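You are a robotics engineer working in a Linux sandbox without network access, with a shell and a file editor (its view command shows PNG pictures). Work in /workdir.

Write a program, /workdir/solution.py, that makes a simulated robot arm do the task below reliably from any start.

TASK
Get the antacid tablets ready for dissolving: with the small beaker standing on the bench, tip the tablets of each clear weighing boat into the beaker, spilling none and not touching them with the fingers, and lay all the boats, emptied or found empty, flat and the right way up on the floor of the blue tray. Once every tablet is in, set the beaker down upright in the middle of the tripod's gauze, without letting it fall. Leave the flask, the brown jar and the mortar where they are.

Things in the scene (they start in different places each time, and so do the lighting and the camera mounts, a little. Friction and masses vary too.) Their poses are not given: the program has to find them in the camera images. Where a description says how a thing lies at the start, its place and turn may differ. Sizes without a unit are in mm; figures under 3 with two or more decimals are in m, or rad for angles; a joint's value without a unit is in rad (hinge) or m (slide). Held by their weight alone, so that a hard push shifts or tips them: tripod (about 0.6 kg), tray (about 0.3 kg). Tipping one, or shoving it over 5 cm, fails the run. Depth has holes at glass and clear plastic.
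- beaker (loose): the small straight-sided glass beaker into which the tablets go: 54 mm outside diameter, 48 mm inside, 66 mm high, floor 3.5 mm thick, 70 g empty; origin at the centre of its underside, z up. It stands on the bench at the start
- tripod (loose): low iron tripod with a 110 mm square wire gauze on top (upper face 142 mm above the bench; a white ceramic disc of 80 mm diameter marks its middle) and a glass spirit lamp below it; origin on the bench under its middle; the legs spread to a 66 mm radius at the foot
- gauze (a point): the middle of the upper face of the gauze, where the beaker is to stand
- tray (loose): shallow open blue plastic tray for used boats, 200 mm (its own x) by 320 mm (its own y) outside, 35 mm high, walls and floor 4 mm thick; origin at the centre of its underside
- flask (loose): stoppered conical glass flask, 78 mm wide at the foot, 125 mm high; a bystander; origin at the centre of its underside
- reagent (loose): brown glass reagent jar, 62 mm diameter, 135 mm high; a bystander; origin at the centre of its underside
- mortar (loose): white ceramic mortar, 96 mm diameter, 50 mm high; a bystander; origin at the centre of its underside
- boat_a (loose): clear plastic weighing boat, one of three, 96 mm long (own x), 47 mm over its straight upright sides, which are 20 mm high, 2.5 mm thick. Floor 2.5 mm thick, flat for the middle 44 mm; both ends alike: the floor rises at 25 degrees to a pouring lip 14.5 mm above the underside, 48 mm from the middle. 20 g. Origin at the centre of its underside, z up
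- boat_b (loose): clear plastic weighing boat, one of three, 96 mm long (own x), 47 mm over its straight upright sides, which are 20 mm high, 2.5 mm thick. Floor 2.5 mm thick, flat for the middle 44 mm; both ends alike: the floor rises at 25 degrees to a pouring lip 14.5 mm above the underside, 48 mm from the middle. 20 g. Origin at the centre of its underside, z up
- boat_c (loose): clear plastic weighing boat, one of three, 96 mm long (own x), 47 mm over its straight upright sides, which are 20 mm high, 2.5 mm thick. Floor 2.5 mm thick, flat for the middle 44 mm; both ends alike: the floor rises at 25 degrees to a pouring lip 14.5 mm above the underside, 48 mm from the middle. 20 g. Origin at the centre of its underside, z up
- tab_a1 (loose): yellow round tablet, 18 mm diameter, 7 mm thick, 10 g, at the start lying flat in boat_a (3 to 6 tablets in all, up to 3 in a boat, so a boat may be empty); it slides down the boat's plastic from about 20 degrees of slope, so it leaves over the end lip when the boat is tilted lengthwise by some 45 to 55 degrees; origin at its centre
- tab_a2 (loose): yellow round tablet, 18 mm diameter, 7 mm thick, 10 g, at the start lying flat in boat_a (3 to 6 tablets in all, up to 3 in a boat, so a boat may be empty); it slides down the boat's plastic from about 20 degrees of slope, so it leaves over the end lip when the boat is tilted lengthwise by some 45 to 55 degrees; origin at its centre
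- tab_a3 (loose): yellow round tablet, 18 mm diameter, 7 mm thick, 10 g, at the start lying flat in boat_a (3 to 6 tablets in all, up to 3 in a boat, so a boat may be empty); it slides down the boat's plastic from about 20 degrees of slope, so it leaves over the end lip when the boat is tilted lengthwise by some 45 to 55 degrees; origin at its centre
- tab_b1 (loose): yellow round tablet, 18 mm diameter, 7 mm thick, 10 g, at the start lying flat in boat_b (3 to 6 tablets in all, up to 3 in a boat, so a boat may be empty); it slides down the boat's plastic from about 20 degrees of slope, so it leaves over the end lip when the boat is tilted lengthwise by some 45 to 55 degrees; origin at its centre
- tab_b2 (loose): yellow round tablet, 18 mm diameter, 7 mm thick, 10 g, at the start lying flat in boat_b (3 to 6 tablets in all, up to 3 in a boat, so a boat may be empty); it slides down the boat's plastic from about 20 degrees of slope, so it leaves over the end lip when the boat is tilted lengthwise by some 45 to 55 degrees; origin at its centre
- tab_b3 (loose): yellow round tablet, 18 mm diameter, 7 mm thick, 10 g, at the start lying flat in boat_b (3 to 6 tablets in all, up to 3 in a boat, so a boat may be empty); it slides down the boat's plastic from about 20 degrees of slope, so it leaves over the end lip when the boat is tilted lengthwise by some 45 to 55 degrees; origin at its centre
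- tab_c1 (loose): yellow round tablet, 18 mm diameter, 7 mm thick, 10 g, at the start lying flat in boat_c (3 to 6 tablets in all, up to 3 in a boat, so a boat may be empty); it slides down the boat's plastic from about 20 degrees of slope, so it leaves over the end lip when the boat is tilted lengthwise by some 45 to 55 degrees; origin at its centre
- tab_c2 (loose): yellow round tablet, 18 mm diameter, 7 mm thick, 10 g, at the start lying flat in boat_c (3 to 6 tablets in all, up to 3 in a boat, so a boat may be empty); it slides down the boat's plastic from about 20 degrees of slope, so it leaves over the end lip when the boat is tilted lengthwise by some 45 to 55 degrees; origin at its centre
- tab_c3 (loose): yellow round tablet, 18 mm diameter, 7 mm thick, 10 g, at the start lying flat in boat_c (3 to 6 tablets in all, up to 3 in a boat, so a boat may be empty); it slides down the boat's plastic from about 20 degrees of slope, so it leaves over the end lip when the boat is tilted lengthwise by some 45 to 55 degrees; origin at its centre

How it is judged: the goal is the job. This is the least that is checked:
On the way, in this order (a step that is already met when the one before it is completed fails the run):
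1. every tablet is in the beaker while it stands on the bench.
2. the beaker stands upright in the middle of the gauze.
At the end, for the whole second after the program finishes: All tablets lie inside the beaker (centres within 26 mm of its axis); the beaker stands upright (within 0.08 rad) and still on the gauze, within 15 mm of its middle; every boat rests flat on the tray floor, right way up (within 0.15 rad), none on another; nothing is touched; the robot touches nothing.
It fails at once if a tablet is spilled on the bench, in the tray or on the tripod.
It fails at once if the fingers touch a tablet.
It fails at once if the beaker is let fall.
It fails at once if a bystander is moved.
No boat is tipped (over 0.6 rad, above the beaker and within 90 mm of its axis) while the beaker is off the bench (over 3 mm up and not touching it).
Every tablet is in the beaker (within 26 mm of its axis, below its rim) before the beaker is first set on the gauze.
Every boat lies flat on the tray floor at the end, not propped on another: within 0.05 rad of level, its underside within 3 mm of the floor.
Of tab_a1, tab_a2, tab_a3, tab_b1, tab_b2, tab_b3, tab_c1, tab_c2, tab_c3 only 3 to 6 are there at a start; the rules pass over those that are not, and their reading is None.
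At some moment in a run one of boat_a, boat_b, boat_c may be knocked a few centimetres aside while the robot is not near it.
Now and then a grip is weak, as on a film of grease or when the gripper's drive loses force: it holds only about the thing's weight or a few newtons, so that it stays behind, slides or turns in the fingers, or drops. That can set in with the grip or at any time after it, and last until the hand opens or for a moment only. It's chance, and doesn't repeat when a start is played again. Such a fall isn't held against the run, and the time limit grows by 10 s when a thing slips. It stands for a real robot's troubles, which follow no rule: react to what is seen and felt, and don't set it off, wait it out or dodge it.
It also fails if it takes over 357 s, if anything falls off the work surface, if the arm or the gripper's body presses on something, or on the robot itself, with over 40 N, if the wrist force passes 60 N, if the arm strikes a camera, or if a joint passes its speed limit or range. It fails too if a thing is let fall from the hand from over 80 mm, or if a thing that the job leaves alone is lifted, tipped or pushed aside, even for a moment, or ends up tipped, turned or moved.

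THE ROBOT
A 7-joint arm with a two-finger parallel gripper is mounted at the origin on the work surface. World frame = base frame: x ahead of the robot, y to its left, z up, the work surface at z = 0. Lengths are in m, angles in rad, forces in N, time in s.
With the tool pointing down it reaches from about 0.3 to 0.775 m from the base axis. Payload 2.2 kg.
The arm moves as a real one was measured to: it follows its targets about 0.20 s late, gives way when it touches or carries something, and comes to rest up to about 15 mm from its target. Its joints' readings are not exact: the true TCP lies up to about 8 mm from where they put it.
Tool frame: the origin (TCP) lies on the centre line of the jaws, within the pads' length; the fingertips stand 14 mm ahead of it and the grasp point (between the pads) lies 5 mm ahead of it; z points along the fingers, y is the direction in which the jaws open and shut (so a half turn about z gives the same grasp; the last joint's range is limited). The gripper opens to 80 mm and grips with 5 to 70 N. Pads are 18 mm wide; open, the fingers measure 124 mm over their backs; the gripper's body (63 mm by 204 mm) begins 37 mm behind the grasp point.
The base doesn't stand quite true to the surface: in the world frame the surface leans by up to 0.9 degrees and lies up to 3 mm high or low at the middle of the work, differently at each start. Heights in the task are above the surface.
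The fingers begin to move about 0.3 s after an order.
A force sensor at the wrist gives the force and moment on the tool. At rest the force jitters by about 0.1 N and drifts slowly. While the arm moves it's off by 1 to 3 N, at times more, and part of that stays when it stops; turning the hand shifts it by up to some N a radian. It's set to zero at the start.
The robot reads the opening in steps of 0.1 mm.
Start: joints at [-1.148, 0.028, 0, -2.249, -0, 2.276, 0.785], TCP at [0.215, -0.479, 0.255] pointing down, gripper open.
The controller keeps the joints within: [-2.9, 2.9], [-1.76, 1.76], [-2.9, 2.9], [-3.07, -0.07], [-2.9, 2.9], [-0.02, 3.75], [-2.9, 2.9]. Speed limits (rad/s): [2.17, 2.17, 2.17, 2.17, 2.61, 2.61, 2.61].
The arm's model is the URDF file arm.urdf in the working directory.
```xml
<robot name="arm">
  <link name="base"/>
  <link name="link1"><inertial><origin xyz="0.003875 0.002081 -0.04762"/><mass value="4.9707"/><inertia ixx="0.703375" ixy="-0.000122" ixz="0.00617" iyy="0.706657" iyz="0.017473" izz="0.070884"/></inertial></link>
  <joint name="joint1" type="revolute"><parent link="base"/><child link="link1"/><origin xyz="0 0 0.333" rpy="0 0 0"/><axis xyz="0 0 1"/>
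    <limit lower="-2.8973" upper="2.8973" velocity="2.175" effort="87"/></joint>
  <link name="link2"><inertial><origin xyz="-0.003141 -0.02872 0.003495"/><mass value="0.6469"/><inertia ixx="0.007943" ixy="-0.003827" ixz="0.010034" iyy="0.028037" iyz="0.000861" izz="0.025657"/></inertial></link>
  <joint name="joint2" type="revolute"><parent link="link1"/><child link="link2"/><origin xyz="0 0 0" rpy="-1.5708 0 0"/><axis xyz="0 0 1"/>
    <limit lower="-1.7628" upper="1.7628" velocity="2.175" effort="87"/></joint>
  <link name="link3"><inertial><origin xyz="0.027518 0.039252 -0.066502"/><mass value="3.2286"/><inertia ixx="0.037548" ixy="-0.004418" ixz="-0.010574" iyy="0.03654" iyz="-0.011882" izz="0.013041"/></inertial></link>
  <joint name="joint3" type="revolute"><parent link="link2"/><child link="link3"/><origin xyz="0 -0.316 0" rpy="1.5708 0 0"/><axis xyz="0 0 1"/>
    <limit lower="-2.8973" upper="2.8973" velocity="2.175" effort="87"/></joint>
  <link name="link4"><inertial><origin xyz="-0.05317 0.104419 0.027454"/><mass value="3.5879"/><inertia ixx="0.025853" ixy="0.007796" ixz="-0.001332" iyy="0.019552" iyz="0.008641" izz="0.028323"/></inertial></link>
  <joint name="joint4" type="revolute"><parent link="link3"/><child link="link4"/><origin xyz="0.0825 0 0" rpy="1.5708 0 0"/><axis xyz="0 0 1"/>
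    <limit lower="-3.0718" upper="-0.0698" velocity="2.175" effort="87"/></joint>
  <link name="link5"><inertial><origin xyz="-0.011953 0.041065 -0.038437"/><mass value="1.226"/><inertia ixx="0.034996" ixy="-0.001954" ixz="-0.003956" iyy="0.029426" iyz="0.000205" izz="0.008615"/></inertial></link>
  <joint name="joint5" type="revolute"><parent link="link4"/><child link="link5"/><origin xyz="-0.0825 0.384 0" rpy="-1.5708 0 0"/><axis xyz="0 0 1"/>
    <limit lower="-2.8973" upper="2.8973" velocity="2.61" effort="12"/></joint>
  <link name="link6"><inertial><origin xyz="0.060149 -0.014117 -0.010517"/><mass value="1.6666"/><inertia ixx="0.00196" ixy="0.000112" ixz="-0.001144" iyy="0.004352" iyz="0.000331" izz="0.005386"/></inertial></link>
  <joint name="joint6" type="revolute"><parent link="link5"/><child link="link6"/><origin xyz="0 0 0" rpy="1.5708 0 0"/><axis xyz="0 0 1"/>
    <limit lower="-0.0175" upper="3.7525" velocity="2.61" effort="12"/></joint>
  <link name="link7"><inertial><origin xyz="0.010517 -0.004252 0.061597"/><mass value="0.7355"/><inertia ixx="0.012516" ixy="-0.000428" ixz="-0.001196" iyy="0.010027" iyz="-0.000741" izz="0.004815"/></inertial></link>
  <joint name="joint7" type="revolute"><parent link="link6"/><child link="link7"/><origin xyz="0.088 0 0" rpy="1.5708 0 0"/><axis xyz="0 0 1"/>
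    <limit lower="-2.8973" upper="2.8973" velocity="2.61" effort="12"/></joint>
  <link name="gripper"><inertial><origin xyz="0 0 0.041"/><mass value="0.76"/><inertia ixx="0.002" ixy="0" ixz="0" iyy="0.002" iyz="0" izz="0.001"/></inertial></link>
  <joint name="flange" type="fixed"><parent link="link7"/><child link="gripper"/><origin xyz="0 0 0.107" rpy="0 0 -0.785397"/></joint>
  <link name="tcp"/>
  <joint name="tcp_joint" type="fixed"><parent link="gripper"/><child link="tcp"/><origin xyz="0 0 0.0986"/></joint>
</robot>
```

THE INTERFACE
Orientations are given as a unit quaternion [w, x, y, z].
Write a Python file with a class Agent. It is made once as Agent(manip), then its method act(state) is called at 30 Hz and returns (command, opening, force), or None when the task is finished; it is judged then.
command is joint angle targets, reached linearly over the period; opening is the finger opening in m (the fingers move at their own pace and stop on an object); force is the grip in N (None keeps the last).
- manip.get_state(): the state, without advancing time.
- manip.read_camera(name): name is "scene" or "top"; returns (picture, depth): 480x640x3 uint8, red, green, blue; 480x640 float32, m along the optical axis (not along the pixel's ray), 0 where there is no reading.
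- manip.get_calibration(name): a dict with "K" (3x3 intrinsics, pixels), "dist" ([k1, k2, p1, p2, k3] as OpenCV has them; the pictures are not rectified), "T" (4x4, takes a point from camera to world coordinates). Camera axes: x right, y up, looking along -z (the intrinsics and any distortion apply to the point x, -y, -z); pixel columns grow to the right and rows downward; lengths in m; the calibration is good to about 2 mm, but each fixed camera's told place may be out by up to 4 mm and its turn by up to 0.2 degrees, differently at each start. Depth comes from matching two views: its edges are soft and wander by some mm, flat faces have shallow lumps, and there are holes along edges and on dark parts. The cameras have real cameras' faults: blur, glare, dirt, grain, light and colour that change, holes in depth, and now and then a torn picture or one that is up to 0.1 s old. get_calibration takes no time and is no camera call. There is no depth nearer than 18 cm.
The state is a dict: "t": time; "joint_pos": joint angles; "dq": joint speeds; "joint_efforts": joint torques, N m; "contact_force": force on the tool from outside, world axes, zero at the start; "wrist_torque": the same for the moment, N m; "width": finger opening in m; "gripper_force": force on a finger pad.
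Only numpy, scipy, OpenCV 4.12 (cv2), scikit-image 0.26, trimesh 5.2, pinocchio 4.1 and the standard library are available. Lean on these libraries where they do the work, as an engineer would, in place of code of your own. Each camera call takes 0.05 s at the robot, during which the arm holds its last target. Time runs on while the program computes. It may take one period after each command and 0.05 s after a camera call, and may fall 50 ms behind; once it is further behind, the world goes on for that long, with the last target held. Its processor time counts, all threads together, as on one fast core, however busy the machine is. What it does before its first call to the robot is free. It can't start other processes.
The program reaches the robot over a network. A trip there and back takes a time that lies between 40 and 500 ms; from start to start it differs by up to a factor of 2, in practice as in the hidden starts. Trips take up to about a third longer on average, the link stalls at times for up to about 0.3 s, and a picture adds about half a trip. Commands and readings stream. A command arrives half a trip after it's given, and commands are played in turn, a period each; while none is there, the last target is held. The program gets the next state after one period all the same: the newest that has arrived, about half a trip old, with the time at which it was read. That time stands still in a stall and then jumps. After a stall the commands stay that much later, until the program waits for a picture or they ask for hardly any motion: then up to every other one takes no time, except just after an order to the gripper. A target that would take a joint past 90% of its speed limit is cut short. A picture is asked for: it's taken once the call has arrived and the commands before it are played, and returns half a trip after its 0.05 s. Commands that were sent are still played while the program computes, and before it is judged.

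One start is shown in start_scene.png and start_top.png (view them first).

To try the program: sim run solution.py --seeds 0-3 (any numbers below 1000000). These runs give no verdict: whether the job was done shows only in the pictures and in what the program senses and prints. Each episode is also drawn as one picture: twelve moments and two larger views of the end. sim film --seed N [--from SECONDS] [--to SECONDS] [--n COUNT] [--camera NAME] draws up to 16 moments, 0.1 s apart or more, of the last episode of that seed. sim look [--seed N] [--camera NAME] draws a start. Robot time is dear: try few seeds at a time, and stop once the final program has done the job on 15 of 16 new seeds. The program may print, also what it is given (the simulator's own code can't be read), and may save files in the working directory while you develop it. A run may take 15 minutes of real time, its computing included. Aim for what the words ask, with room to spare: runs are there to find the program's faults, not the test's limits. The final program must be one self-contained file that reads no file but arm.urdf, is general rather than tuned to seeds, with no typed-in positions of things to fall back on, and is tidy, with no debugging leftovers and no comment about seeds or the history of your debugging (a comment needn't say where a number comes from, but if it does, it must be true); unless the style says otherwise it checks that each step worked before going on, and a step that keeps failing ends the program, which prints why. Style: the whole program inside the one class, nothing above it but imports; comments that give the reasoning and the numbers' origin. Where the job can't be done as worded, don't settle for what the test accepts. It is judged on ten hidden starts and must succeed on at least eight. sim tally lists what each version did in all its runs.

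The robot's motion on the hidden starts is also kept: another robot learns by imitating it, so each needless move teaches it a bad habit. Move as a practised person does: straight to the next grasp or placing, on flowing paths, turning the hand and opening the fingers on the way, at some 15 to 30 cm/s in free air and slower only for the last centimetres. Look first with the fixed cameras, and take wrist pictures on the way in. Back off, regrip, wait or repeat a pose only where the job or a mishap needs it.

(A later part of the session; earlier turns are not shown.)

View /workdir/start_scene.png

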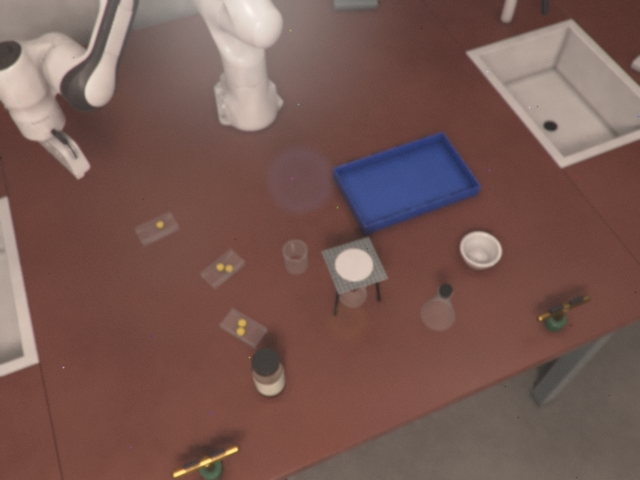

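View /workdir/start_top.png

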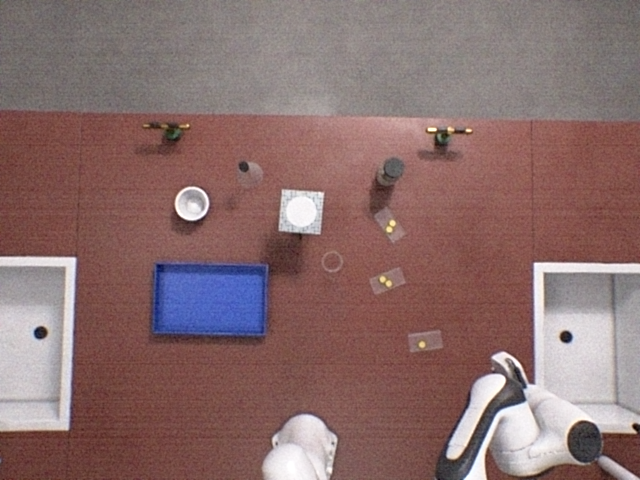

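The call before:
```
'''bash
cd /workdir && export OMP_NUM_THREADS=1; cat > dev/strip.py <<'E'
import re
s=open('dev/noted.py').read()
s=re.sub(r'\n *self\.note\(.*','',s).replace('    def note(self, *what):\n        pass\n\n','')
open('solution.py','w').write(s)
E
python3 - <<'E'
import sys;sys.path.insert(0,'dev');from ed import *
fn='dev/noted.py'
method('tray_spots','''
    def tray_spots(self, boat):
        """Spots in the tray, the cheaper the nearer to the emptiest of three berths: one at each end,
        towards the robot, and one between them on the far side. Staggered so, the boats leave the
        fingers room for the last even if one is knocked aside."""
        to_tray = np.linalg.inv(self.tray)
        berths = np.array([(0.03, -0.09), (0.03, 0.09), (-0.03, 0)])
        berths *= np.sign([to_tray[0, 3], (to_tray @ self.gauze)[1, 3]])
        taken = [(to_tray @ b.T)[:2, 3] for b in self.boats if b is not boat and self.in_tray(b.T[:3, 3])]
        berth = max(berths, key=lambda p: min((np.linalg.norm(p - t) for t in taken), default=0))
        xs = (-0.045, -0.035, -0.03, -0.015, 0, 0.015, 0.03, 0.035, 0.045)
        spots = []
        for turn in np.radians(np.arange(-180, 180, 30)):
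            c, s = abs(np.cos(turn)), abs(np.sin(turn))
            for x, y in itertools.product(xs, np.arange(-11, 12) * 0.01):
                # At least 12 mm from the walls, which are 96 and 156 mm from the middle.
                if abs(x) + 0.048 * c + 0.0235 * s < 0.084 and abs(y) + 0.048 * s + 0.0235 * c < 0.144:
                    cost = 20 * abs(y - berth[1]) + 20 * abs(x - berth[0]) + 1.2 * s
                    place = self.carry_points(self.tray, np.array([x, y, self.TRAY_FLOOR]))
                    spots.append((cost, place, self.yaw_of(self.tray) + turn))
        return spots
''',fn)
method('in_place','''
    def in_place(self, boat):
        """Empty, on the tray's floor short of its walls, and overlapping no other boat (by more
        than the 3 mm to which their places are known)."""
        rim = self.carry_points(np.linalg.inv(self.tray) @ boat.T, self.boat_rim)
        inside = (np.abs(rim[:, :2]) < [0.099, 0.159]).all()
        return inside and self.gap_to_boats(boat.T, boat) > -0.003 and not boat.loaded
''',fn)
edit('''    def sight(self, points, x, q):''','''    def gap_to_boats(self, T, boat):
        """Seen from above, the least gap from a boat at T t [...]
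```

```text
0
29
0 BAD 63s spot 6 gap 12 cpu 0.1 room 19 39 29 q5 1.0 q3 0.1 [b1 l20 k0 s-1 r20 see0.9 pour121] [b19 l12 k0 s1 r31 see0.7 pour1] [b19 l12 k0 s1 r32 see1.0 pour-18] [beaker 2.9 0.2 r0] a boat has not been seen since it was put down done
1 BAD 66s spot 18 gap 42 cpu 0.2 room 26 13 44 q5 0.7 q3 0.1 [b1 l12 k0 s1 r40 see0.8 pour43] [b1 l0 k0 s1 r16 see0.7 pour23] [b39 l42 k-22 s-1 r9 see1.0] pulled a boat clear [b1 l12 k0 s1 r29 see0.5 pour-76] [beaker -0.3 0.0 r0] a boat has not been seen since it was put down done
2 BAD 61s spot 18 gap 42 cpu 0.1 room 29 39 127 q5 1.4 q3 0.1 [b1 l12 k0 s1 r38 see0.8 pour-57] [b28 l12 k0 s1 r17 see1.0 pour42] [b1 l12 k0 s-1 r40 see0.6 pour122] [beaker 2.9 0.0 r0] a boat has not been seen since it was put down done
3 BAD 57s spot 18 gap 40 cpu 0.2 room 29 39 78 q5 0.9 q3 0.1 [b1 l12 k0 s1 r40 see0.9 pour-46] [b1 l12 k0 s1 r40 see0.7 pour-46] [b1 l12 k0 s1 r40 see0.6 pour-46] [beaker -1.0 0.0 r0] a boat has not been seen since it was put down done
4 BAD 59s spot 9 gap 16 cpu 0.1 room 20 39 43 q5 0.8 q3 0.3 [b1 l12 k0 s1 r40 see0.8 pour-57] [b1 l12 k0 s1 r40 see0.7 pour2] [b1 l12 k0 s1 r40 see0.7 pour-57] [beaker -0.3 0.0 r0] a boat has not been seen since it was put down done
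5 BAD 50s spot 18 gap 42 cpu 0.1 room 15 39 77 q5 0.8 q3 0.1 [b1 l0 k0 s1 r40 see0.6] [b28 l0 k0 s1 r16 see0.8] [b1 l12 k0 s1 r40 see0.5 pour-64] [beaker -0.3 0.0 r0] a boat has not been seen since it was put down done
6 BAD 61s spot 16 gap 42 cpu 0.1 room 18 9 53 q5 0.8 q3 0.2 [b19 l12 k0 s1 r40 see0.7 pour-13] [b19 l12 k0 s1 r40 see0.7 pour-13] [b28 l20 k0 s-1 r9 see0.8 pour126] [beaker -0.8 -0.2 r0] a boat has not been seen since it was put down done
7 BAD 52s spot 9 gap 23 cpu 0.4 room 21 22 39 q5 1.3 q3 0.2 [b1 l0 k0 s1 r40 see0.5] [b1 l0 k0 s1 r21 see0.5] [b1 l12 k0 s1 r40 see1.0 pour-16] [beaker -0.3 0.0 r0] a boat has not been seen since it was put down done
8 BAD 53s spot 18 gap 43 cpu 0.2 room 21 39 64 q5 1.0 q3 0.1 [b1 l12 k0 s1 r40 see0.6 pour24] [b1 l0 k0 s1 r25 see0.9] [b1 l20 k0 s-1 r18 see0.9 pour104] [beaker 2.9 0.0 r0] a boat has not been seen since it was put down done
9 BAD 59s spot 18 gap 43 cpu 0.2 room 20 19 71 q5 1.2 q3 0.7 [b10 l12 k0 s1 r40 see1.0 pour0] [b10 l12 k0 s1 r40 see0.5 pour60] [b1 l20 k0 s1 r19 see1.0 pour40] [beaker 3.1 0.0 r0] a boat has not been seen since it was put down done
10 BAD 61s spot 18 gap 40 cpu 0.3 room 27 39 67 q5 1.0 q3 0.1 [b1 l12 k0 s1 r23 see0.8 pour-65] [b1 l12 k0 s1 r40 see0.8 pour-45] [b1 l12 k0 s1 r40 see0.5 pour-65] [beaker -0.3 0.0 r0] a boat has not been seen since it was put down done
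11 BAD 58s spot 18 gap 40 cpu 0.1 room 26 39 44 q5 0.8 q3 0.2 [b1 l0 k0 s1 r40 see1.0 pour-47] [b1 l12 k0 s1 r40 see0.6 pour-47] [b1 l12 k0 s1 r40 see1.0 pour-47] [beaker -0.3 0.0 r0] a boat has not been seen since it was put down done
12 BAD 66s spot 18 gap 43 cpu 0.1 room 13 10 47 q5 0.8 q3 0.2 [b1 l12 k0 s1 r40 see0.9 pour-31] [b1 l12 k0 s1 r32 see0.6 pour-31] [b12 l30 k-22 s-1 r15 see1.0] pulled a boat clear [b1 l12 k0 s-1 r21 see0.7 pour148] [beaker 2.9 0.0 r0] a boat has not been seen since it was put down done
13 BAD 60s spot 18 gap 43 cpu 0.3 room 23 39 91 q5 1.1 q3 0.3 [b1 l12 k0 s1 r40 see0.7 pour20] [b1 l12 k0 s1 r40 see0.9 pour20] [b1 l12 k0 s1 r40 see0.5 pour20] [beaker 0.3 0.0 r0] a boat has not been seen since it was put down done
14 BAD 64s spot 15 gap 31 cpu 0.2 room 13 39 74 q5 1.0 q3 0.6 [b1 l12 k0 s1 r40 see0.8 pour-25] [b28 l12 k0 s1 r15 see0.6 pour-45] [b1 l12 k0 s1 r40 see0.5 pour-25] [beaker -0.3 0.0 r0] a boat has not been seen since it was put down done
15 BAD 59s spot 18 gap 43 cpu 0.2 room 21 15 77 q5 0.6 q3 0.1 [b1 l12 k0 s1 r40 see0.9 pour-16] [b1 l12 k0 s1 r40 see1.0 pour-16] [b1 l12 k0 s1 r27 see0.7 pour23] [beaker -0.3 0.0 r0] a boat has not been seen since it was put down done
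16 BAD 59s spot 22 gap 38 cpu 0.1 room 29 39 98 q5 0.8 q3 0.2 [b1 l12 k0 s1 r40 see0.8 pour28] [b1 l12 k0 s1 r40 see0.6 pour-71] [b1 l12 k0 s1 r40 see0.8 pour28] [beaker -0.3 0.0 r0] a boat has not been seen since it was put down done
17 BAD 62s spot 9 gap 13 cpu 0.2 room 21 39 35 q5 0.7 q3 0.1 [b1 l12 k0 s1 r40 see0.6 pour-47] [b1 l12 k0 s1 r38 see0.8 pour-47] [b1 l12 k0 s1 r40 see0.9 pour-47] [beaker -0.8 0.0 r0] a boat has not been seen since it was put down done
18 BAD 60s spot 6 gap 16 cpu 0.3 room 29 39 74 q5 0.8 q3 0.4 [b1 l12 k0 s1 r40 see0.9 pour-30] [b1 l12 k0 s1 r40 see1.0 pour-30] [b1 l12 k0 s1 r40 see0.6 pour-30] [beaker -0.3 0.0 r0] a boat has not been seen since it was put down done
19 BAD 59s spot 18 gap 43 cpu 0.2 room 18 32 -3 q5 0.7 q3 0.1 [b1 l12 k0 s1 r40 see0.7 pour51] [b1 l12 k0 s-1 r37 see0.5 pour131] [b1 l12 k0 s-1 r33 see0.7 pour131] [beaker 2.9 0.0 r0] a boat has not been seen since it was put down done
20 BAD 59s spot 13 gap 22 cpu 0.1 room 19 39 56 q5 0.6 q3 0.1 [b1 l12 k0 s1 r12 see0.7 pour-16] [b1 l12 k0 s1 r23 see0.5 pour43] [b1 l12 k0 s1 r40 see0.8 pour43] [beaker 2.9 0.0 r0] a boat has not been seen since it was put down done
21 BAD 58s spot 21 gap 22 cpu 0.4 room 24 39 63 q5 1.1 q3 0.3 [b1 l12 k0 s1 r40 see1.0 pour-13] [b1 l12 k0 s1 r34 see1.0 pour-33] [b1 l12 k0 s-1 r40 see0.7 pour126] [beaker 2.9 0.0 r0] a boat has not been seen since it was put down done
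22 BAD 60s spot 18 gap 43 cpu 0.2 room 20 39 63 q5 1.0 q3 0.1 [b1 l12 k0 s1 r40 see1.0 pour-16] [b1 l12 k0 s1 r40 see0.6 pour23] [b1 l12 k0 s1 r39 see0.6 pour-56] [beaker -0.3 0.0 r0] a boat has not been seen since it was put down done
23 BAD 56s spot 18 gap 43 cpu 0.3 room 29 39 89 q5 0.7 q3 0.1 [b1 l0 k0 s1 r40 see0.5] [b28 l12 k0 s1 r12 see0.7 pour42] [b1 l12 k0 s1 r40 see0.9 pour42] [beaker 2.9 0.0 r0] a boat has not been seen since it was put down done
24 BAD 60s spot 16 gap 22 cpu 0.7 room 21 39 108 q5 0.8 q3 0.2 [b1 l12 k0 s1 r37 see0.6 pour-58] [b28 l12 k0 s1 r17 see1.0 pour-58] [b1 l12 k0 s1 r40 see0.7 pour-38] [beaker -0.3 0.0 r0] a boat has not been seen since it was put down done
25 BAD 59s spot 12 gap 11 cpu 0.1 room 23 39 58 q5 0.7 q3 0.1 [b1 l12 k0 s-1 r40 see0.9 pour131] [b1 l12 k0 s-1 r40 see0.5 pour131] [b1 l12 k0 s-1 r40 see0.5 pour131] [beaker 2.9 0.0 r0] a boat has not been seen since it was put down done
26 BAD 60s spot 11 gap 13 cpu 0.3 room 13 39 45 q5 1.0 q3 0.2 [b1 l12 k0 s1 r40 see0.8 pour-55] [b28 l12 k0 s-1 r13 see0.6 pour124] [b1 l12 k0 s1 r40 see0.6 pour24] [beaker 2.9 0.0 r0] a boat has not been seen since it was put down done
27 BAD 57s spot 22 gap 40 cpu 0.3 room 21 39 86 q5 0.8 q3 0.1 [b1 l12 k0 s1 r40 see0.6 pour21] [b1 l12 k0 s-1 r40 see0.5 pour141] [b1 l0 k0 s1 r40 see0.5] [beaker -0.3 0.0 r0] a boat has not been seen since it was put down done
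28 BAD 61s spot 18 gap 43 cpu 0.3 room 29 17 84 q5 0.8 q3 0.1 [b1 l12 k0 s1 r40 see0.7 pour-55] [b1 l12 k0 s1 r17 see0.7 pour24] [b1 l12 k0 s1 r40 see0.8 pour-75] [beaker -0.3 0.0 r0] a boat has not been seen since it was put down done
29 BAD 62s spot 18 gap 40 cpu 0.3 room 29 39 91 q5 0.8 q3 0.2 [b1 l12 k0 s1 r40 see0.6 pour38] [b1 l12 k0 s1 r12 see0.9 pour-41] [b1 l12 k0 s1 r40 see0.5 pour38] [beaker -0.3 0.0 r0] a boat has not been seen since it was put down done
30 BAD 58s spot 18 gap 42 cpu 0.4 room 21 19 71 q5 0.7 q3 0.1 [b1 l12 k0 s1 r40 see0.9 pour-44] [b1 l12 k0 s1 r19 see0.8 pour55] [b1 l12 k0 s1 r40 see0.5 pour55] [beaker -0.3 0.0 r0] a boat has not been seen since it was put down done
31 BAD 61s spot 5 gap 7 cpu 0.2 room 19 39 73 q5 0.9 q3 0.1 [b1 l12 k0 s1 r40 see1.0 pour7] [b28 l20 k0 s1 r11 see0.7 pour47] [b1 l12 k0 s1 r40 see1.0 pour7] [beaker -0.3 0.0 r0] a boat has not been seen since it was put down done
32 BAD 58s spot 6 gap 13 cpu 0.4 room 23 39 45 q5 0.9 q3 0.2 [b1 l12 k0 s1 r40 see0.7 pour-47] [b1 l12 k0 s-1 r26 see0.8 pour132] [b1 l12 k0 s1 r40 see0.7 pour-27] [beaker -0.3 0.0 r0] a boat has not been seen since it was put down done
33 BAD 59s spot 17 gap 42 cpu 0.1 room 20 25 60 q5 1.5 q3 0.1 [b10 l20 k0 s-1 r40 see0.5 pour85] [b1 l0 k0 s1 r25 see0.9] [b10 l20 k0 s-1 r40 see0.6 pour85] [beaker 0.8 0.4 r0] a boat has not been seen since it was put down done
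34 BAD 59s spot 18 gap 16 cpu 0.3 room 0 34 65 q5 0.9 q3 0.2 [b1 l12 k0 s1 r13 see0.5 pour-57] [b1 l12 k0 s1 r17 see0.7 pour-57] [b12 l15 k-22 s1 r1 see0.5] pulled a boat clear [b1 l0 k0 s1 r31 see0.5] [beaker -0.3 0.0 r0] a boat has not been seen since it was put down done
35 BAD 61s spot 13 gap 16 cpu 0.2 room 29 39 77 q5 1.1 q3 0.6 [b1 l12 k0 s1 r40 see0.6 pour-29] [b1 l12 k0 s1 r40 see0.7 pour-49] [b1 l12 k0 s1 r40 see0.5 pour-29] [beaker -0.3 0.0 r0] a boat has not been seen since it was put down done
36 BAD 59s spot 18 gap 31 cpu 0.4 room 29 39 60 q5 1.4 q3 0.1 [b1 l12 k0 s1 r40 see0.9 pour-47] [b1 l12 k0 s1 r40 see0.7 pour-47] [b1 l12 k0 s1 r40 see0.5 pour-27] [beaker -0.3 0.0 r0] a boat has not been seen since it was put down done
37 BAD 54s spot 18 gap 40 cpu 0.1 room 29 39 66 q5 0.8 q3 0.1 [b1 l12 k0 s1 r40 see0.8 pour-28] [b1 l12 k0 s1 r40 see0.5 pour-48] [b1 l0 k0 s1 r40 see0.5] [beaker -0.3 0.0 r0] a boat has not been seen since it was put down done
38 BAD 56s spot 18 gap 42 cpu 0.2 room 28 39 55 q5 0.7 q3 0.1 [b1 l12 k0 s1 r8 see1.0 pour28] [b1 l0 k0 s1 r23 see0.5] [b1 l12 k0 s1 r40 see0.7 pour28] [beaker -0.3 0.0 r0] a boat has not been seen since it was put down done
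39 BAD 61s spot 18 gap 43 cpu 0.5 room 21 39 70 q5 0.7 q3 0.1 [b1 l12 k0 s1 r40 see0.8 pour-71] [b10 l12 k0 s-1 r12 see0.7 pour108] [b1 l12 k0 s1 r16 see0.8 pour28] [beaker -0.3 0.0 r0] a boat has not been seen since it was put down done
40 BAD 62s spot 16 gap 42 cpu 0.1 room 5 16 21 q5 1.7 q3 0.3 [b28 l20 k0 s1 r40 see1.0 pour58] [b28 l12 k0 s1 r40 see1.0 pour18] [b28 l20 k0 s-1 r20 see0.7 pour18] [beaker -0.8 0.2 r0] a boat has not been seen since it was put down done
41 BAD 155s spot 12 gap 12 cpu 0.1 room 17 39 16 q5 1.6 q3 0.1 [b10 l12 k0 s1 r13 see0.7 pour58] [b1 l12 k0 s-1 r40 see0.8 pour118] [b1 l12 k0 s1 r40 see0.7 pour58] no free spot in the tray can be reached with this grasp [b1 l12 k0 s1 r40 see0.5 pour58] no free spot in the tray can be reached with this grasp [b1 l12 k0 s-1 r31 see0.9 pour118] no free spot in the tray can be reached with this grasp [b1 l12 k0 s-1 r23 see0.7 pour118] no free spot i
42 BAD 59s spot 15 gap 22 cpu 0.1 room 29 39 98 q5 1.1 q3 0.2 [b1 l0 k0 s1 r40 see1.0 pour-43] [b1 l12 k0 s1 r38 see1.0 pour-63] [b1 l12 k0 s1 r40 see0.6 pour-63] [beaker -0.3 0.0 r0] a boat has not been seen since it was put down done
43 BAD 58s spot 9 gap 12 cpu 0.5 room 12 37 51 q5 0.8 q3 0.1 [b1 l0 k0 s1 r40 see0.6] [b10 l20 k0 s-1 r14 see0.5 pour101] [b1 l12 k0 s-1 r40 see0.5 pour121] [beaker 2.9 0.0 r0] a boat has not been seen since it was put down done
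44 BAD 74s spot 14 gap 22 cpu 0.2 room 19 14 0 q5 0.8 q3 1.2 [b10 l12 k0 s1 r40 see0.5 pour41] [b28 l20 k0 s1 r15 see0.6 pour41] [b24 l15 k12 s-1 r16 see1.0] pulled a boat clear [b28 l0 k0 s1 r40 see1.0 pour41] [beaker 1.6 0.0 r0] a boat has not been seen since it was put down done
45 BAD 60s spot 18 gap 42 cpu 0.1 room 27 39 57 q5 0.9 q3 0.1 [b1 l12 k0 s1 r40 see0.9 pour-73] [b1 l12 k0 s1 r11 see0.5 pour26] [b1 l12 k0 s1 r40 see0.5 pour26] [beaker -0.3 0.0 r0] a boat has not been seen since it was put down done
46 BAD 56s spot 18 gap 40 cpu 0.2 room 29 39 69 q5 0.9 q3 0.1 [b1 l0 k0 s1 r40 see0.6] [b19 l12 k0 s-1 r14 see0.5 pour132] [b1 l12 k0 s1 r40 see0.6 pour-27] [beaker -0.3 0.0 r0] a boat has not been seen since it was put down done
47 BAD 67s spot 17 gap 22 cpu 0.1 room 12 39 21 q5 1.3 q3 0.2 [b10 l12 k0 s1 r40 see1.0 pour38] [b10 l12 k0 s1 r40 see0.8 pour38] [b24 l30 k12 s1 r17 see0.9] pulled a boat clear [b10 l12 k0 s1 r22 see0.6 pour38] [beaker -0.3 0.0 r0] a boat has not been seen since it was put down done
48 BAD 62s spot 13 gap 13 cpu 0.1 room 12 12 4 q5 0.7 q3 0.1 [b1 l12 k0 s1 r40 see0.6 pour29] [b1 l12 k0 s1 r40 see0.7 pour-10] [b24 l30 k-12 s-1 r16 see0.8] pulled a boat clear [b1 l20 k0 s-1 r13 see0.4] [beaker -0.3 0.0 r0] a boat has not been seen since it was put down done
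49 BAD 60s spot 18 gap 43 cpu 0.5 room 21 39 96 q5 0.9 q3 0.1 [b1 l12 k0 s1 r29 see1.0 pour5] [b1 l12 k0 s1 r29 see0.5 pour-54] [b1 l12 k0 s-1 r40 see0.5 pour125] [beaker 2.9 0.0 r0] a boat has not been seen since it was put down done
50 BAD 55s spot 18 gap 42 cpu 0.2 room 29 39 92 q5 0.7 q3 0.2 [b1 l12 k0 s1 r40 see0.6 pour-50] [b1 l0 k0 s1 r40 see0.6] [b1 l12 k0 s1 r40 see0.9 pour-30] [beaker -0.3 0.0 r0] a boat has not been seen since it was put down done
51 BAD 62s spot 18 gap 42 cpu 0.2 room 20 39 27 q5 0.8 q3 0.1 [b1 l0 k0 s1 r40 see0.6 pour-38] [b1 l12 k0 s1 r36 see0.7 pour-58] [b1 l12 k0 s1 r40 see0.6 pour41] [beaker -0.3 0.0 r0] a boat has not been seen since it was put down done
52 BAD 58s spot 18 gap 42 cpu 0.3 room 24 11 71 q5 0.7 q3 0.1 [b1 l12 k0 s1 r40 see0.6 pour-2] [b1 l12 k0 s1 r40 see0.5 pour37] [b28 l12 k0 s1 r11 see0.5 pour-62] [beaker -0.3 0.0 r0] a boat has not been seen since it was put down done
53 BAD 65s spot 18 gap 42 cpu 0.4 room 21 39 10 q5 0.8 q3 0.1 [b1 l12 k0 s1 r40 see1.0 pour-57] [b1 l12 k0 s1 r26 see0.5 pour-57] [b1 l12 k0 s1 r40 see0.5 pour42] [beaker -0.3 0.0 r0] a boat has not been seen since it was put down done
54 BAD 59s spot 18 gap 42 cpu 0.3 room 29 39 46 q5 1.1 q3 0.2 [b1 l12 k0 s-1 r32 see0.9 pour130] [b1 l0 k0 s-1 r32 see0.5 pour110] [b1 l12 k0 s-1 r40 see0.7 pour130] [beaker 2.9 0.0 r0] a boat has not been seen since it was put down done
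55 BAD 61s spot 13 gap 22 cpu 0.3 room 24 39 46 q5 0.7 q3 0.2 [b1 l12 k0 s1 r40 see0.7 pour-75] [b28 l12 k0 s1 r15 see0.5 pour44] [b1 l12 k0 s1 r12 see0.5 pour44] [beaker 2.9 0.0 r0] a boat has not been seen since it was put down done
56 BAD 60s spot 18 gap 42 cpu 0.1 room 28 31 43 q5 0.8 q3 0.1 [b1 l12 k0 s-1 r40 see0.5 pour130] [b1 l12 k0 s-1 r40 see0.5 pour130] [b1 l12 k0 s-1 r34 see0.5 pour130] [beaker 2.9 0.0 r0] a boat has not been seen since it was put down done
57 BAD 61s spot 18 gap 42 cpu 0.2 room 21 39 5 q5 1.0 q3 0.1 [b1 l12 k0 s1 r40 see0.9 pour-54] [b1 l12 k0 s1 r40 see0.6 pour-54] [b1 l12 k0 s1 r40 see0.5 pour25] [beaker -0.3 0.0 r0] a boat has not been seen since it was put down done
58 BAD 48s spot 18 gap 43 cpu 0.3 room 29 39 86 q5 0.7 q3 0.2 [b1 l0 k0 s1 r36 see1.0] [b1 l0 k0 s1 r18 see0.5] [b1 l12 k0 s1 r40 see0.6 pour-43] [beaker -0.3 0.0 r0] a boat has not been seen since it was put down done
59 BAD 61s spot 17 gap 43 cpu 0.2 room 21 39 18 q5 1.5 q3 0.2 [b19 l20 k0 s1 r40 see1.0 pour42] [b1 l0 k0 s1 r18 see0.6] [b28 l12 k0 s1 r29 see1.0 pour22] [beaker 0.5 -0.4 r0] a boat has not been seen since it was put down done
60 BAD 61s spot 18 gap 43 cpu 0.3 room 23 39 99 q5 0.9 q3 0.1 [b1 l12 k0 s1 r40 see0.9 pour-61] [b1 l12 k0 s1 r40 see1.0 pour-61] [b1 l12 k0 s1 r40 see0.5 pour-61] [beaker -0.3 0.0 r0] a boat has not been seen since it was put down done
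61 BAD 59s spot 18 gap 40 cpu 0.2 room 21 39 79 q5 1.2 q3 0.2 [b19 l12 k0 s1 r30 see0.8 pour3] [b19 l12 k0 s-1 r24 see0.7 pour163] [b19 l12 k0 s1 r40 see0.9 pour23] [beaker -0.3 -0.4 r0] a boat has not been seen since it was put down done
62 BAD 59s spot 18 gap 40 cpu 0.2 room 29 39 63 q5 0.8 q3 0.3 [b1 l12 k0 s1 r13 see0.5 pour-50] [b1 l12 k0 s1 r40 see0.7 pour-50] [b1 l12 k0 s1 r40 see1.0 pour-30] [beaker -0.5 0.0 r0] a boat has not been seen since it was put down done
< truncated lines 66-144 >
...3 gap 12 cpu 0.1 room 7 20 28 q5 0.9 q3 0.1 [b1 l12 k0 s1 r40 see0.6 pour28] [b28 l20 k0 s-1 r13 see0.7 pour108] [b12 l0 k22 s-1 r7 see0.4] pulled a boat clear [b1 l12 k0 s1 r27 see0.8 pour-11] [beaker -0.3 0.0 r0] a boat has not been seen since it was put down done
142 BAD 59s spot 18 gap 43 cpu 0.3 room 22 39 82 q5 1.6 q3 0.7 [b28 l12 k0 s1 r40 see1.0 pour14] [b28 l12 k0 s1 r24 see1.0 pour34] [b1 l0 k0 s-1 r40 see0.6] [beaker 0.8 -0.4 r0] a boat has not been seen since it was put down done
143 BAD 62s spot 18 gap 42 cpu 0.3 room 13 21 54 q5 1.0 q3 0.1 [b1 l0 k0 s1 r40 see0.5] [b1 l12 k0 s1 r21 see0.6 pour51] [b12 l15 k-22 s1 r16 see0.5] pulled a boat clear [b1 l12 k0 s1 r17 see0.7 pour51] [beaker -0.3 0.0 r0] a boat has not been seen since it was put down done
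144 BAD 63s spot 18 gap 43 cpu 0.3 room 5 25 20 q5 0.8 q3 0.2 [b28 l12 k0 s1 r40 see1.0 pour47] [b28 l12 k0 s-1 r13 see0.5 pour167] [b19 l20 k0 s1 r40 see0.8 pour47] [beaker 0.8 -0.2 r0] a boat has not been seen since it was put down done
145 BAD 53s spot 18 gap 42 cpu 0.7 room 19 34 29 q5 1.4 q3 0.2 [b1 l0 k0 s1 r40 see0.6] [b1 l12 k0 s1 r40 see0.6 pour20] [b1 l12 k0 s1 r23 see0.5 pour20] [beaker -0.3 0.0 r0] a boat has not been seen since it was put down done
146 BAD 55s spot 18 gap 42 cpu 0.4 room 22 39 67 q5 0.7 q3 0.1 [b1 l0 k0 s1 r34 see0.6] [b19 l12 k0 s1 r40 see0.6 pour42] [b19 l12 k0 s1 r40 see1.0 pour42] [beaker -0.3 0.0 r0] a boat has not been seen since it was put down done
147 BAD 58s spot 9 gap 12 cpu 0.1 room 29 39 64 q5 0.9 q3 0.2 [b1 l12 k0 s1 r40 see0.9 pour-46] [b1 l12 k0 s1 r34 see0.8 pour-26] [b1 l12 k0 s1 r40 see0.5 pour-46] [beaker -0.3 0.0 r0] a boat has not been seen since it was put down done
148 BAD 57s spot 14 gap 16 cpu 0.2 room 24 39 53 q5 0.7 q3 0.1 [b1 l0 k0 s1 r40 see0.8 pour-46] [b1 l12 k0 s-1 r40 see0.5 pour133] [b1 l12 k0 s-1 r40 see0.7 pour133] [beaker 2.9 0.0 r0] a boat has not been seen since it was put down done
149 BAD 128s spot 10 gap 13 cpu 0.3 room -6 39 65 q5 1.3 q3 0.7 [b1 l12 k0 s1 r33 see0.5 pour-31] [b1 l12 k0 s1 r16 see0.5 pour28] [b39 l15 k-12 s1 r-6 see1.0] pulled a boat clear [b10 l12 k0 s1 r19 see1.0 pour-11] no free spot in the tray can be reached with this grasp [b1 l12 k0 s1 r40 see1.0 pour-11] no free spot in the tray can be reached with this grasp [b1 l0 k0 s1 r33 see0.7 pour28] no free spot in the tray can be reached with this grasp [
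150 BAD 56s spot 18 gap 43 cpu 0.3 room 29 39 108 q5 0.7 q3 0.1 [b1 l0 k0 s1 r40 see0.5] [b10 l12 k0 s1 r15 see0.5 pour58] [b1 l12 k0 s1 r40 see0.9 pour-61] [beaker -0.3 0.0 r0] a boat has not been seen since it was put down done
151 BAD 58s spot 18 gap 42 cpu 0.2 room 21 39 63 q5 1.0 q3 0.1 [b1 l12 k0 s1 r40 see0.8 pour40] [b1 l12 k0 s1 r25 see0.6 pour20] [b1 l12 k0 s1 r40 see0.6 pour-59] [beaker -0.3 0.0 r0] a boat has not been seen since it was put down done
152 BAD 61s spot 19 gap 15 cpu 0.5 room 11 38 63 q5 1.0 q3 0.4 [b1 l12 k0 s1 r40 see0.5 pour-52] [b1 l12 k0 s1 r12 see0.5 pour-52] [b1 l12 k0 s1 r40 see0.6 pour-32] [beaker -0.3 0.0 r0] a boat has not been seen since it was put down done
153 BAD 60s spot 16 gap 43 cpu 0.3 room 16 16 3 q5 1.0 q3 0.1 [b1 l0 k0 s1 r40 see1.0] [b10 l12 k0 s1 r16 see0.7 pour23] [b28 l20 k0 s1 r12 see0.5 pour43] [beaker 0.3 -0.2 r0] a boat has not been seen since it was put down done
154 BAD 59s spot 18 gap 42 cpu 0.1 room 29 39 92 q5 0.8 q3 0.2 [b1 l12 k0 s1 r40 see0.7 pour-50] [b1 l12 k0 s1 r40 see0.6 pour29] [b1 l12 k0 s1 r40 see0.9 pour-70] [beaker -0.3 0.0 r0] a boat has not been seen since it was put down done
155 BAD 62s spot 14 gap 33 cpu 0.2 room 23 24 37 q5 0.7 q3 0.2 [b1 l12 k0 s-1 r21 see0.9 pour130] [b1 l12 k0 s-1 r28 see0.6 pour130] [b1 l12 k0 s-1 r29 see0.6 pour130] [beaker 2.9 0.0 r0] a boat has not been seen since it was put down done
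156 BAD 76s spot 18 gap 40 cpu 0.3 room 12 27 53 q5 1.6 q3 1.0 [b28 l12 k0 s1 r14 see1.0 pour-53] [b24 l30 k-22 s-1 r16 see0.6] pulled a boat clear [b19 l12 k0 s1 r18 see0.9 pour-73] [b12 l42 k-22 s1 r15 see0.8] pulled a boat clear [b19 l20 k0 s1 r33 see0.8 pour-53] [beaker -1.0 -0.2 r0] a boat has not been seen since it was put down done
157 BAD 58s spot 18 gap 42 cpu 0.4 room 19 39 70 q5 1.1 q3 0.2 [b1 l12 k0 s1 r40 see0.8 pour35] [b1 l12 k0 s-1 r22 see0.9 pour135] [b1 l12 k0 s1 r40 see1.0 pour-24] [beaker -0.3 0.0 r0] a boat has not been seen since it was put down done
158 BAD 62s spot 16 gap 40 cpu 0.3 room 7 35 29 q5 1.4 q3 0.1 [b1 l20 k0 s1 r40 see0.6 pour36] [b1 l20 k0 s1 r26 see0.5 pour36] [b1 l12 k0 s-1 r35 see0.6 pour156] [beaker 2.9 0.0 r0] a boat has not been seen since it was put down done
159 BAD 56s spot 18 gap 42 cpu 0.2 room 21 39 92 q5 1.2 q3 0.1 [b1 l12 k0 s-1 r40 see0.9 pour117] [b1 l0 k0 s1 r40 see0.5] [b1 l12 k0 s-1 r40 see1.0 pour117] [beaker 2.9 0.0 r0] a boat has not been seen since it was put down done
160 BAD 54s spot 18 gap 43 cpu 0.0 room 24 39 76 q5 0.7 q3 0.1 [b1 l12 k0 s1 r40 see1.0 pour-28] [b1 l0 k0 s1 r28 see1.0] [b1 l12 k0 s1 r40 see0.6 pour-48] [beaker -0.3 0.0 r0] a boat has not been seen since it was put down done
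161 BAD 57s spot 9 gap 8 cpu 0.3 room 24 39 82 q5 0.7 q3 0.6 [b1 l12 k0 s1 r30 see0.5 pour-38] [b1 l12 k0 s1 r40 see0.7 pour21] [b1 l12 k0 s1 r40 see0.5 pour21] [beaker -0.3 0.0 r0] a boat has not been seen since it was put down done
162 BAD 58s spot 18 gap 42 cpu 0.3 room 16 39 79 q5 0.8 q3 0.2 [b19 l12 k0 s1 r38 see1.0 pour30] [b19 l12 k0 s1 r40 see0.7 pour30] [b28 l12 k0 s1 r40 see0.5 pour-49] [beaker -0.3 -0.2 r0] a boat has not been seen since it was put down done
163 BAD 53s spot 18 gap 42 cpu 0.1 room 23 39 63 q5 0.5 q3 0.2 [b1 l12 k0 s1 r40 see0.9 pour41] [b1 l0 k0 s1 r17 see0.5] [b1 l0 k0 s1 r40 see0.7] [beaker 0.3 0.0 r0] a boat has not been seen since it was put down done
164 BAD 59s spot 18 gap 42 cpu 0.2 room 22 39 63 q5 0.9 q3 0.2 [b1 l12 k0 s1 r40 see1.0 pour13] [b1 l12 k0 s1 r40 see0.8 pour13] [b1 l12 k0 s1 r40 see0.6 pour13] [beaker -0.0 0.0 r0] a boat has not been seen since it was put down done
165 BAD 55s spot 18 gap 42 cpu 0.0 room 29 39 101 q5 0.9 q3 0.1 [b1 l12 k0 s1 r40 see0.9 pour-48] [b1 l0 k0 s1 r36 see0.5] [b1 l12 k0 s1 r40 see0.5 pour-48] [beaker -0.8 0.0 r0] a boat has not been seen since it was put down done
166 BAD 59s spot 18 gap 40 cpu 0.2 room 12 39 25 q5 1.1 q3 0.1 [b1 l0 k0 s1 r40 see0.9 pour-61] [b10 l12 k0 s-1 r15 see0.5 pour118] [b1 l12 k0 s1 r19 see0.6 pour58] [beaker 2.9 0.0 r0] a boat has not been seen since it was put down done
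167 BAD 61s spot 16 gap 13 cpu 0.4 room 16 23 82 q5 1.1 q3 0.2 [b19 l12 k0 s1 r40 see1.0 pour25] [b19 l12 k0 s1 r40 see0.7 pour25] [b10 l20 k0 s1 r40 see0.7 pour25] [beaker 0.3 -0.4 r0] a boat has not been seen since it was put down done
168 BAD 60s spot 16 gap 43 cpu 0.4 room 15 39 63 q5 0.7 q3 0.1 [b1 l0 k0 s1 r10 see0.5] [b1 l12 k0 s1 r40 see0.7 pour60] [b1 l12 k0 s1 r40 see1.0 pour60] [beaker 2.1 0.0 r0] a boat has not been seen since it was put down done
169 BAD 62s spot 18 gap 42 cpu 0.3 room 23 39 82 q5 1.7 q3 0.8 [b28 l12 k0 s1 r40 see1.0 pour43] [b28 l12 k0 s1 r40 see0.9 pour43] [b19 l20 k0 s1 r40 see0.8 pour43] [beaker 1.8 -0.2 r0] a boat has not been seen since it was put down done
170 BAD 66s spot 17 gap 42 cpu 0.3 room 22 14 79 q5 1.1 q3 0.3 [b19 l12 k0 s1 r40 see0.8 pour-4] [b1 l20 k0 s1 r40 see0.6 pour35] [b32 l30 k0 s1 r14 see0.7] pulled a boat clear [b1 l20 k0 s1 r25 see0.6 pour35] [beaker 0.3 0.0 r0] a boat has not been seen since it was put down done
171 BAD 59s spot 18 gap 42 cpu 0.3 room 23 27 29 q5 0.9 q3 0.2 [b1 l12 k0 s1 r40 see0.6 pour35] [b1 l12 k0 s1 r27 see0.5 pour15] [b1 l12 k0 s1 r40 see0.9 pour15] [beaker -0.0 0.0 r0] a boat has not been seen since it was put down done
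172 BAD 58s spot 16 gap 43 cpu 0.4 room 16 39 66 q5 0.9 q3 0.3 [b1 l12 k0 s1 r40 see0.9 pour0] [b19 l20 k0 s1 r19 see0.7] [b1 l12 k0 s1 r40 see0.5 pour0] [beaker -0.3 0.0 r0] a boat has not been seen since it was put down done
173 BAD 53s spot 18 gap 43 cpu 0.5 room 23 32 74 q5 0.6 q3 0.1 [b1 l0 k0 s1 r40 see0.9] [b1 l12 k0 s-1 r40 see0.9 pour128] [b1 l12 k0 s-1 r33 see0.5 pour128] [beaker 2.9 0.0 r0] a boat has not been seen since it was put down done
174 BAD 59s spot 18 gap 40 cpu 0.2 room 24 39 59 q5 0.8 q3 0.1 [b1 l12 k0 s-1 r40 see0.5 pour130] [b1 l12 k0 s-1 r40 see0.6 pour130] [b1 l12 k0 s-1 r40 see0.5 pour130] [beaker 2.6 0.0 r0] a boat has not been seen since it was put down done
175 BAD 55s spot 18 gap 36 cpu 0.2 room 20 39 33 q5 0.8 q3 0.1 [b1 l12 k0 s1 r40 see0.8 pour24] [b1 l12 k0 s1 r40 see0.5 pour44] [b1 l0 k0 s1 r40 see0.5] [beaker -0.3 0.0 r0] a boat has not been seen since it was put down done
176 BAD 55s spot 14 gap 33 cpu 0.3 room 29 39 123 q5 1.1 q3 0.1 [b1 l0 k0 s1 r38 see0.7] [b1 l12 k0 s1 r16 see0.6 pour42] [b1 l12 k0 s1 r40 see0.6 pour42] [beaker 2.9 0.0 r0] a boat has not been seen since it was put down done
177 BAD 67s spot 16 gap 43 cpu 0.5 room 18 27 72 q5 1.3 q3 1.1 [b19 l12 k0 s1 r40 see1.0 pour43] [b19 l20 k0 s1 r40 see0.6 pour43] [b39 l50 k22 s1 r7 see1.0] pulled a boat clear [b19 l20 k0 s1 r30 see0.9 pour43] [beaker 1.8 0.0 r0] a boat has not been seen since it was put down done
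178 BAD 62s spot 18 gap 42 cpu 0.1 room 6 39 47 q5 0.6 q3 0.8 [b1 l12 k0 s1 r29 see0.9 pour-49] [b1 l12 k0 s1 r27 see0.6 pour-49] [b39 l15 k-22 s1 r9 see0.7] pulled a boat clear [b1 l12 k0 s1 r14 see0.7] [beaker -0.3 0.0 r0] a boat has not been seen since it was put down done
179 BAD 61s spot 17 gap 42 cpu 0.2 room 29 39 52 q5 0.9 q3 0.2 [b1 l12 k0 s1 r40 see0.8 pour-75] [b1 l20 k0 s-1 r15 see0.7 pour104] [b1 l12 k0 s1 r40 see0.8 pour44] [beaker -0.3 0.0 r0] a boat has not been seen since it was put down done
180 BAD 57s spot 18 gap 42 cpu 0.2 room 20 27 10 q5 1.1 q3 0.1 [b10 l12 k0 s-1 r40 see0.9 pour138] [b28 l0 k0 s1 r11 see1.0 pour-41] [b28 l0 k0 s1 r20 see0.6 pour-41] [beaker -0.3 0.0 r0] a boat has not been seen since it was put down done
181 BAD 59s spot 18 gap 43 cpu 0.4 room 29 39 81 q5 0.8 q3 0.1 [b1 l12 k0 s1 r40 see0.8 pour-28] [b1 l12 k0 s-1 r40 see0.9 pour131] [b1 l12 k0 s1 r40 see0.6 pour-28] [beaker -0.3 0.0 r0] a boat has not been seen since it was put down done
182 BAD 68s spot 18 gap 43 cpu 0.1 room 29 14 30 q5 0.7 q3 0.1 [b1 l12 k0 s1 r40 see0.8 pour-12] [b10 l12 k0 s1 r17 see0.8 pour-12] [b24 l30 k-22 s1 r19 see0.5] pulled a boat clear [b19 l12 k0 s1 r14 see0.5 pour-12] [beaker -0.3 0.0 r0] a boat has not been seen since it was put down done
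183 BAD 61s spot 13 gap 23 cpu 0.2 room 25 39 63 q5 0.7 q3 0.1 [b1 l12 k0 s1 r29 see0.7 pour-63] [b1 l12 k0 s1 r40 see1.0 pour-63] [b1 l12 k0 s-1 r40 see0.6 pour116] [beaker -1.0 0.0 r0] a boat has not been seen since it was put down done
184 BAD 60s spot 18 gap 43 cpu 0.2 room 26 39 103 q5 1.3 q3 0.7 [b1 l12 k0 s1 r40 see0.6 pour21] [b1 l12 k0 s1 r31 see0.6 pour-38] [b1 l12 k0 s1 r40 see0.6 pour21] [beaker -0.3 0.0 r0] a boat has not been seen since it was put down done
185 BAD 58s spot 18 gap 42 cpu 0.1 room 15 39 75 q5 0.7 q3 0.4 [b1 l12 k0 s1 r40 see0.5 pour-50] [b10 l12 k0 s1 r18 see0.5 pour-50] [b1 l12 k0 s1 r40 see1.0 pour-30] [beaker -0.3 0.0 r0] a boat has not been seen since it was put down done
186 BAD 62s spot 18 gap 40 cpu 0.4 room 22 39 65 q5 1.3 q3 0.2 [b1 l12 k0 s1 r40 see1.0 pour-26] [b10 l12 k0 s1 r13 see0.5 pour-26] [b1 l12 k0 s-1 r40 see0.9 pour153] [beaker 2.9 0.0 r0] a boat has not been seen since it was put down done
187 BAD 61s spot 19 gap 14 cpu 0.3 room 22 39 98 q5 0.7 q3 0.3 [b1 l12 k0 s1 r40 see0.7 pour-57] [b1 l12 k0 s1 r14 see0.9 pour42] [b1 l12 k0 s-1 r40 see0.7 pour122] [beaker 2.9 0.0 r0] a boat has not been seen since it was put down done
188 BAD 63s spot 9 gap 22 cpu 0.1 room 10 39 65 q5 0.7 q3 0.1 [b1 l12 k0 s1 r40 see0.8 pour-46] [b28 l12 k0 s1 r10 see0.9 pour-46] [b1 l12 k0 s1 r13 see0.5 pour-46] [beaker -0.3 0.0 r0] a boat has not been seen since it was put down done
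189 BAD 57s spot 18 gap 43 cpu 0.1 room 9 19 33 q5 0.8 q3 0.1 [b1 l12 k0 s1 r40 see1.0 pour-29] [b19 l12 k0 s-1 r12 see0.5] [b1 l12 k0 s1 r40 see0.7 pour-29] [beaker -0.3 0.0 r0] a boat has not been seen since it was put down done
190 BAD 60s spot 13 gap 16 cpu 0.1 room 12 39 38 q5 0.8 q3 0.1 [b1 l12 k0 s1 r40 see0.5 pour40] [b28 l12 k0 s-1 r12 see0.6 pour120] [b1 l12 k0 s1 r40 see0.6 pour40] [beaker -0.3 0.0 r0] a boat has not been seen since it was put down done
191 BAD 62s spot 18 gap 43 cpu 0.7 room 21 39 38 q5 1.0 q3 0.2 [b28 l12 k0 s1 r40 see1.0 pour-54] [b28 l12 k0 s1 r40 see0.5 pour-54] [b28 l12 k0 s1 r40 see0.9 pour-54] [beaker -0.8 -0.4 r0] a boat has not been seen since it was put down done
192 BAD 56s spot 18 gap 42 cpu 0.1 room 29 39 60 q5 0.8 q3 0.1 [b1 l12 k0 s1 r40 see0.9 pour-63] [b1 l0 k0 s1 r38 see0.6] [b1 l12 k0 s1 r40 see1.0 pour-63] [beaker -0.3 0.0 r0] a boat has not been seen since it was put down done
193 BAD 55s spot 18 gap 42 cpu 0.1 room 23 10 45 q5 0.7 q3 0.1 [b1 l12 k0 s1 r40 see0.5 pour58] [b1 l0 k0 s-1 r19 see0.5] [b1 l12 k0 s1 r40 see0.9 pour58] [beaker 2.9 0.0 r0] a boat has not been seen since it was put down done
194 BAD 58s spot 15 gap 30 cpu 0.4 room 29 39 78 q5 0.9 q3 0.1 [b1 l12 k0 s1 r40 see0.6 pour-45] [b1 l12 k0 s-1 r14 see0.9 pour134] [b1 l12 k0 s1 r40 see0.5 pour34] [beaker -0.3 0.0 r0] a boat has not been seen since it was put down done
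195 BAD 56s spot 18 gap 42 cpu 0.2 room 22 39 75 q5 1.1 q3 0.2 [b1 l0 k0 s1 r40 see0.5] [b28 l12 k0 s1 r10 see1.0 pour17] [b1 l12 k0 s1 r40 see0.8 pour37] [beaker 0.5 0.0 r0] a boat has not been seen since it was put down done
196 BAD 62s spot 18 gap 42 cpu 0.2 room 21 15 10 q5 0.7 q3 0.1 [b1 l12 k0 s1 r40 see0.9 pour29] [b1 l0 k0 s1 r15 see0.6 pour-10] [b1 l12 k0 s1 r40 see0.7 pour29] [beaker -0.3 0.0 r0] a boat has not been seen since it was put down done
197 BAD 58s spot 19 gap 15 cpu 0.4 room 22 22 84 q5 1.1 q3 0.1 [b1 l0 k0 s1 r40 see0.8 pour-21] [b1 l12 k0 s1 r40 see0.9 pour-61] [b1 l12 k0 s1 r25 see0.8 pour-61] [beaker -0.3 0.0 r0] a boat has not been seen since it was put down done
198 BAD 61s spot 18 gap 43 cpu 0.1 room 21 39 64 q5 1.6 q3 0.2 [b1 l12 k0 s1 r40 see0.9 pour27] [b1 l12 k0 s1 r30 see0.6 pour27] [b24 l30 k12 s-1 r18 see1.0] pulled a boat clear [b1 l12 k0 s-1 r18 see0.5] [beaker 3.1 0.0 r0] a boat has not been seen since it was put down done
199 BAD 63s spot 18 gap 42 cpu 0.4 room 14 39 63 q5 0.9 q3 0.5 [b1 l12 k0 s1 r40 see0.8 pour-50] [b10 l12 k0 s1 r17 see0.9 pour-30] [b1 l12 k0 s1 r40 see1.0 pour-30] [beaker -0.3 0.0 r0] a boat has not been seen since it was put down done
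      1 5;      4 6;      1 7;      9 9;      3 10;      4 11;      3 12;      8 13;      6 14;      7 15;     12 16;      8 17;
      1 7;      1 8;      1 9;      1 10;      1 11;      8 12;     12 13;      1 14;
     59 0.1;     48 0.2;     50 0.3;     21 0.4;     13 0.5;      3 0.6;      3 0.7;      1 1.1;
```

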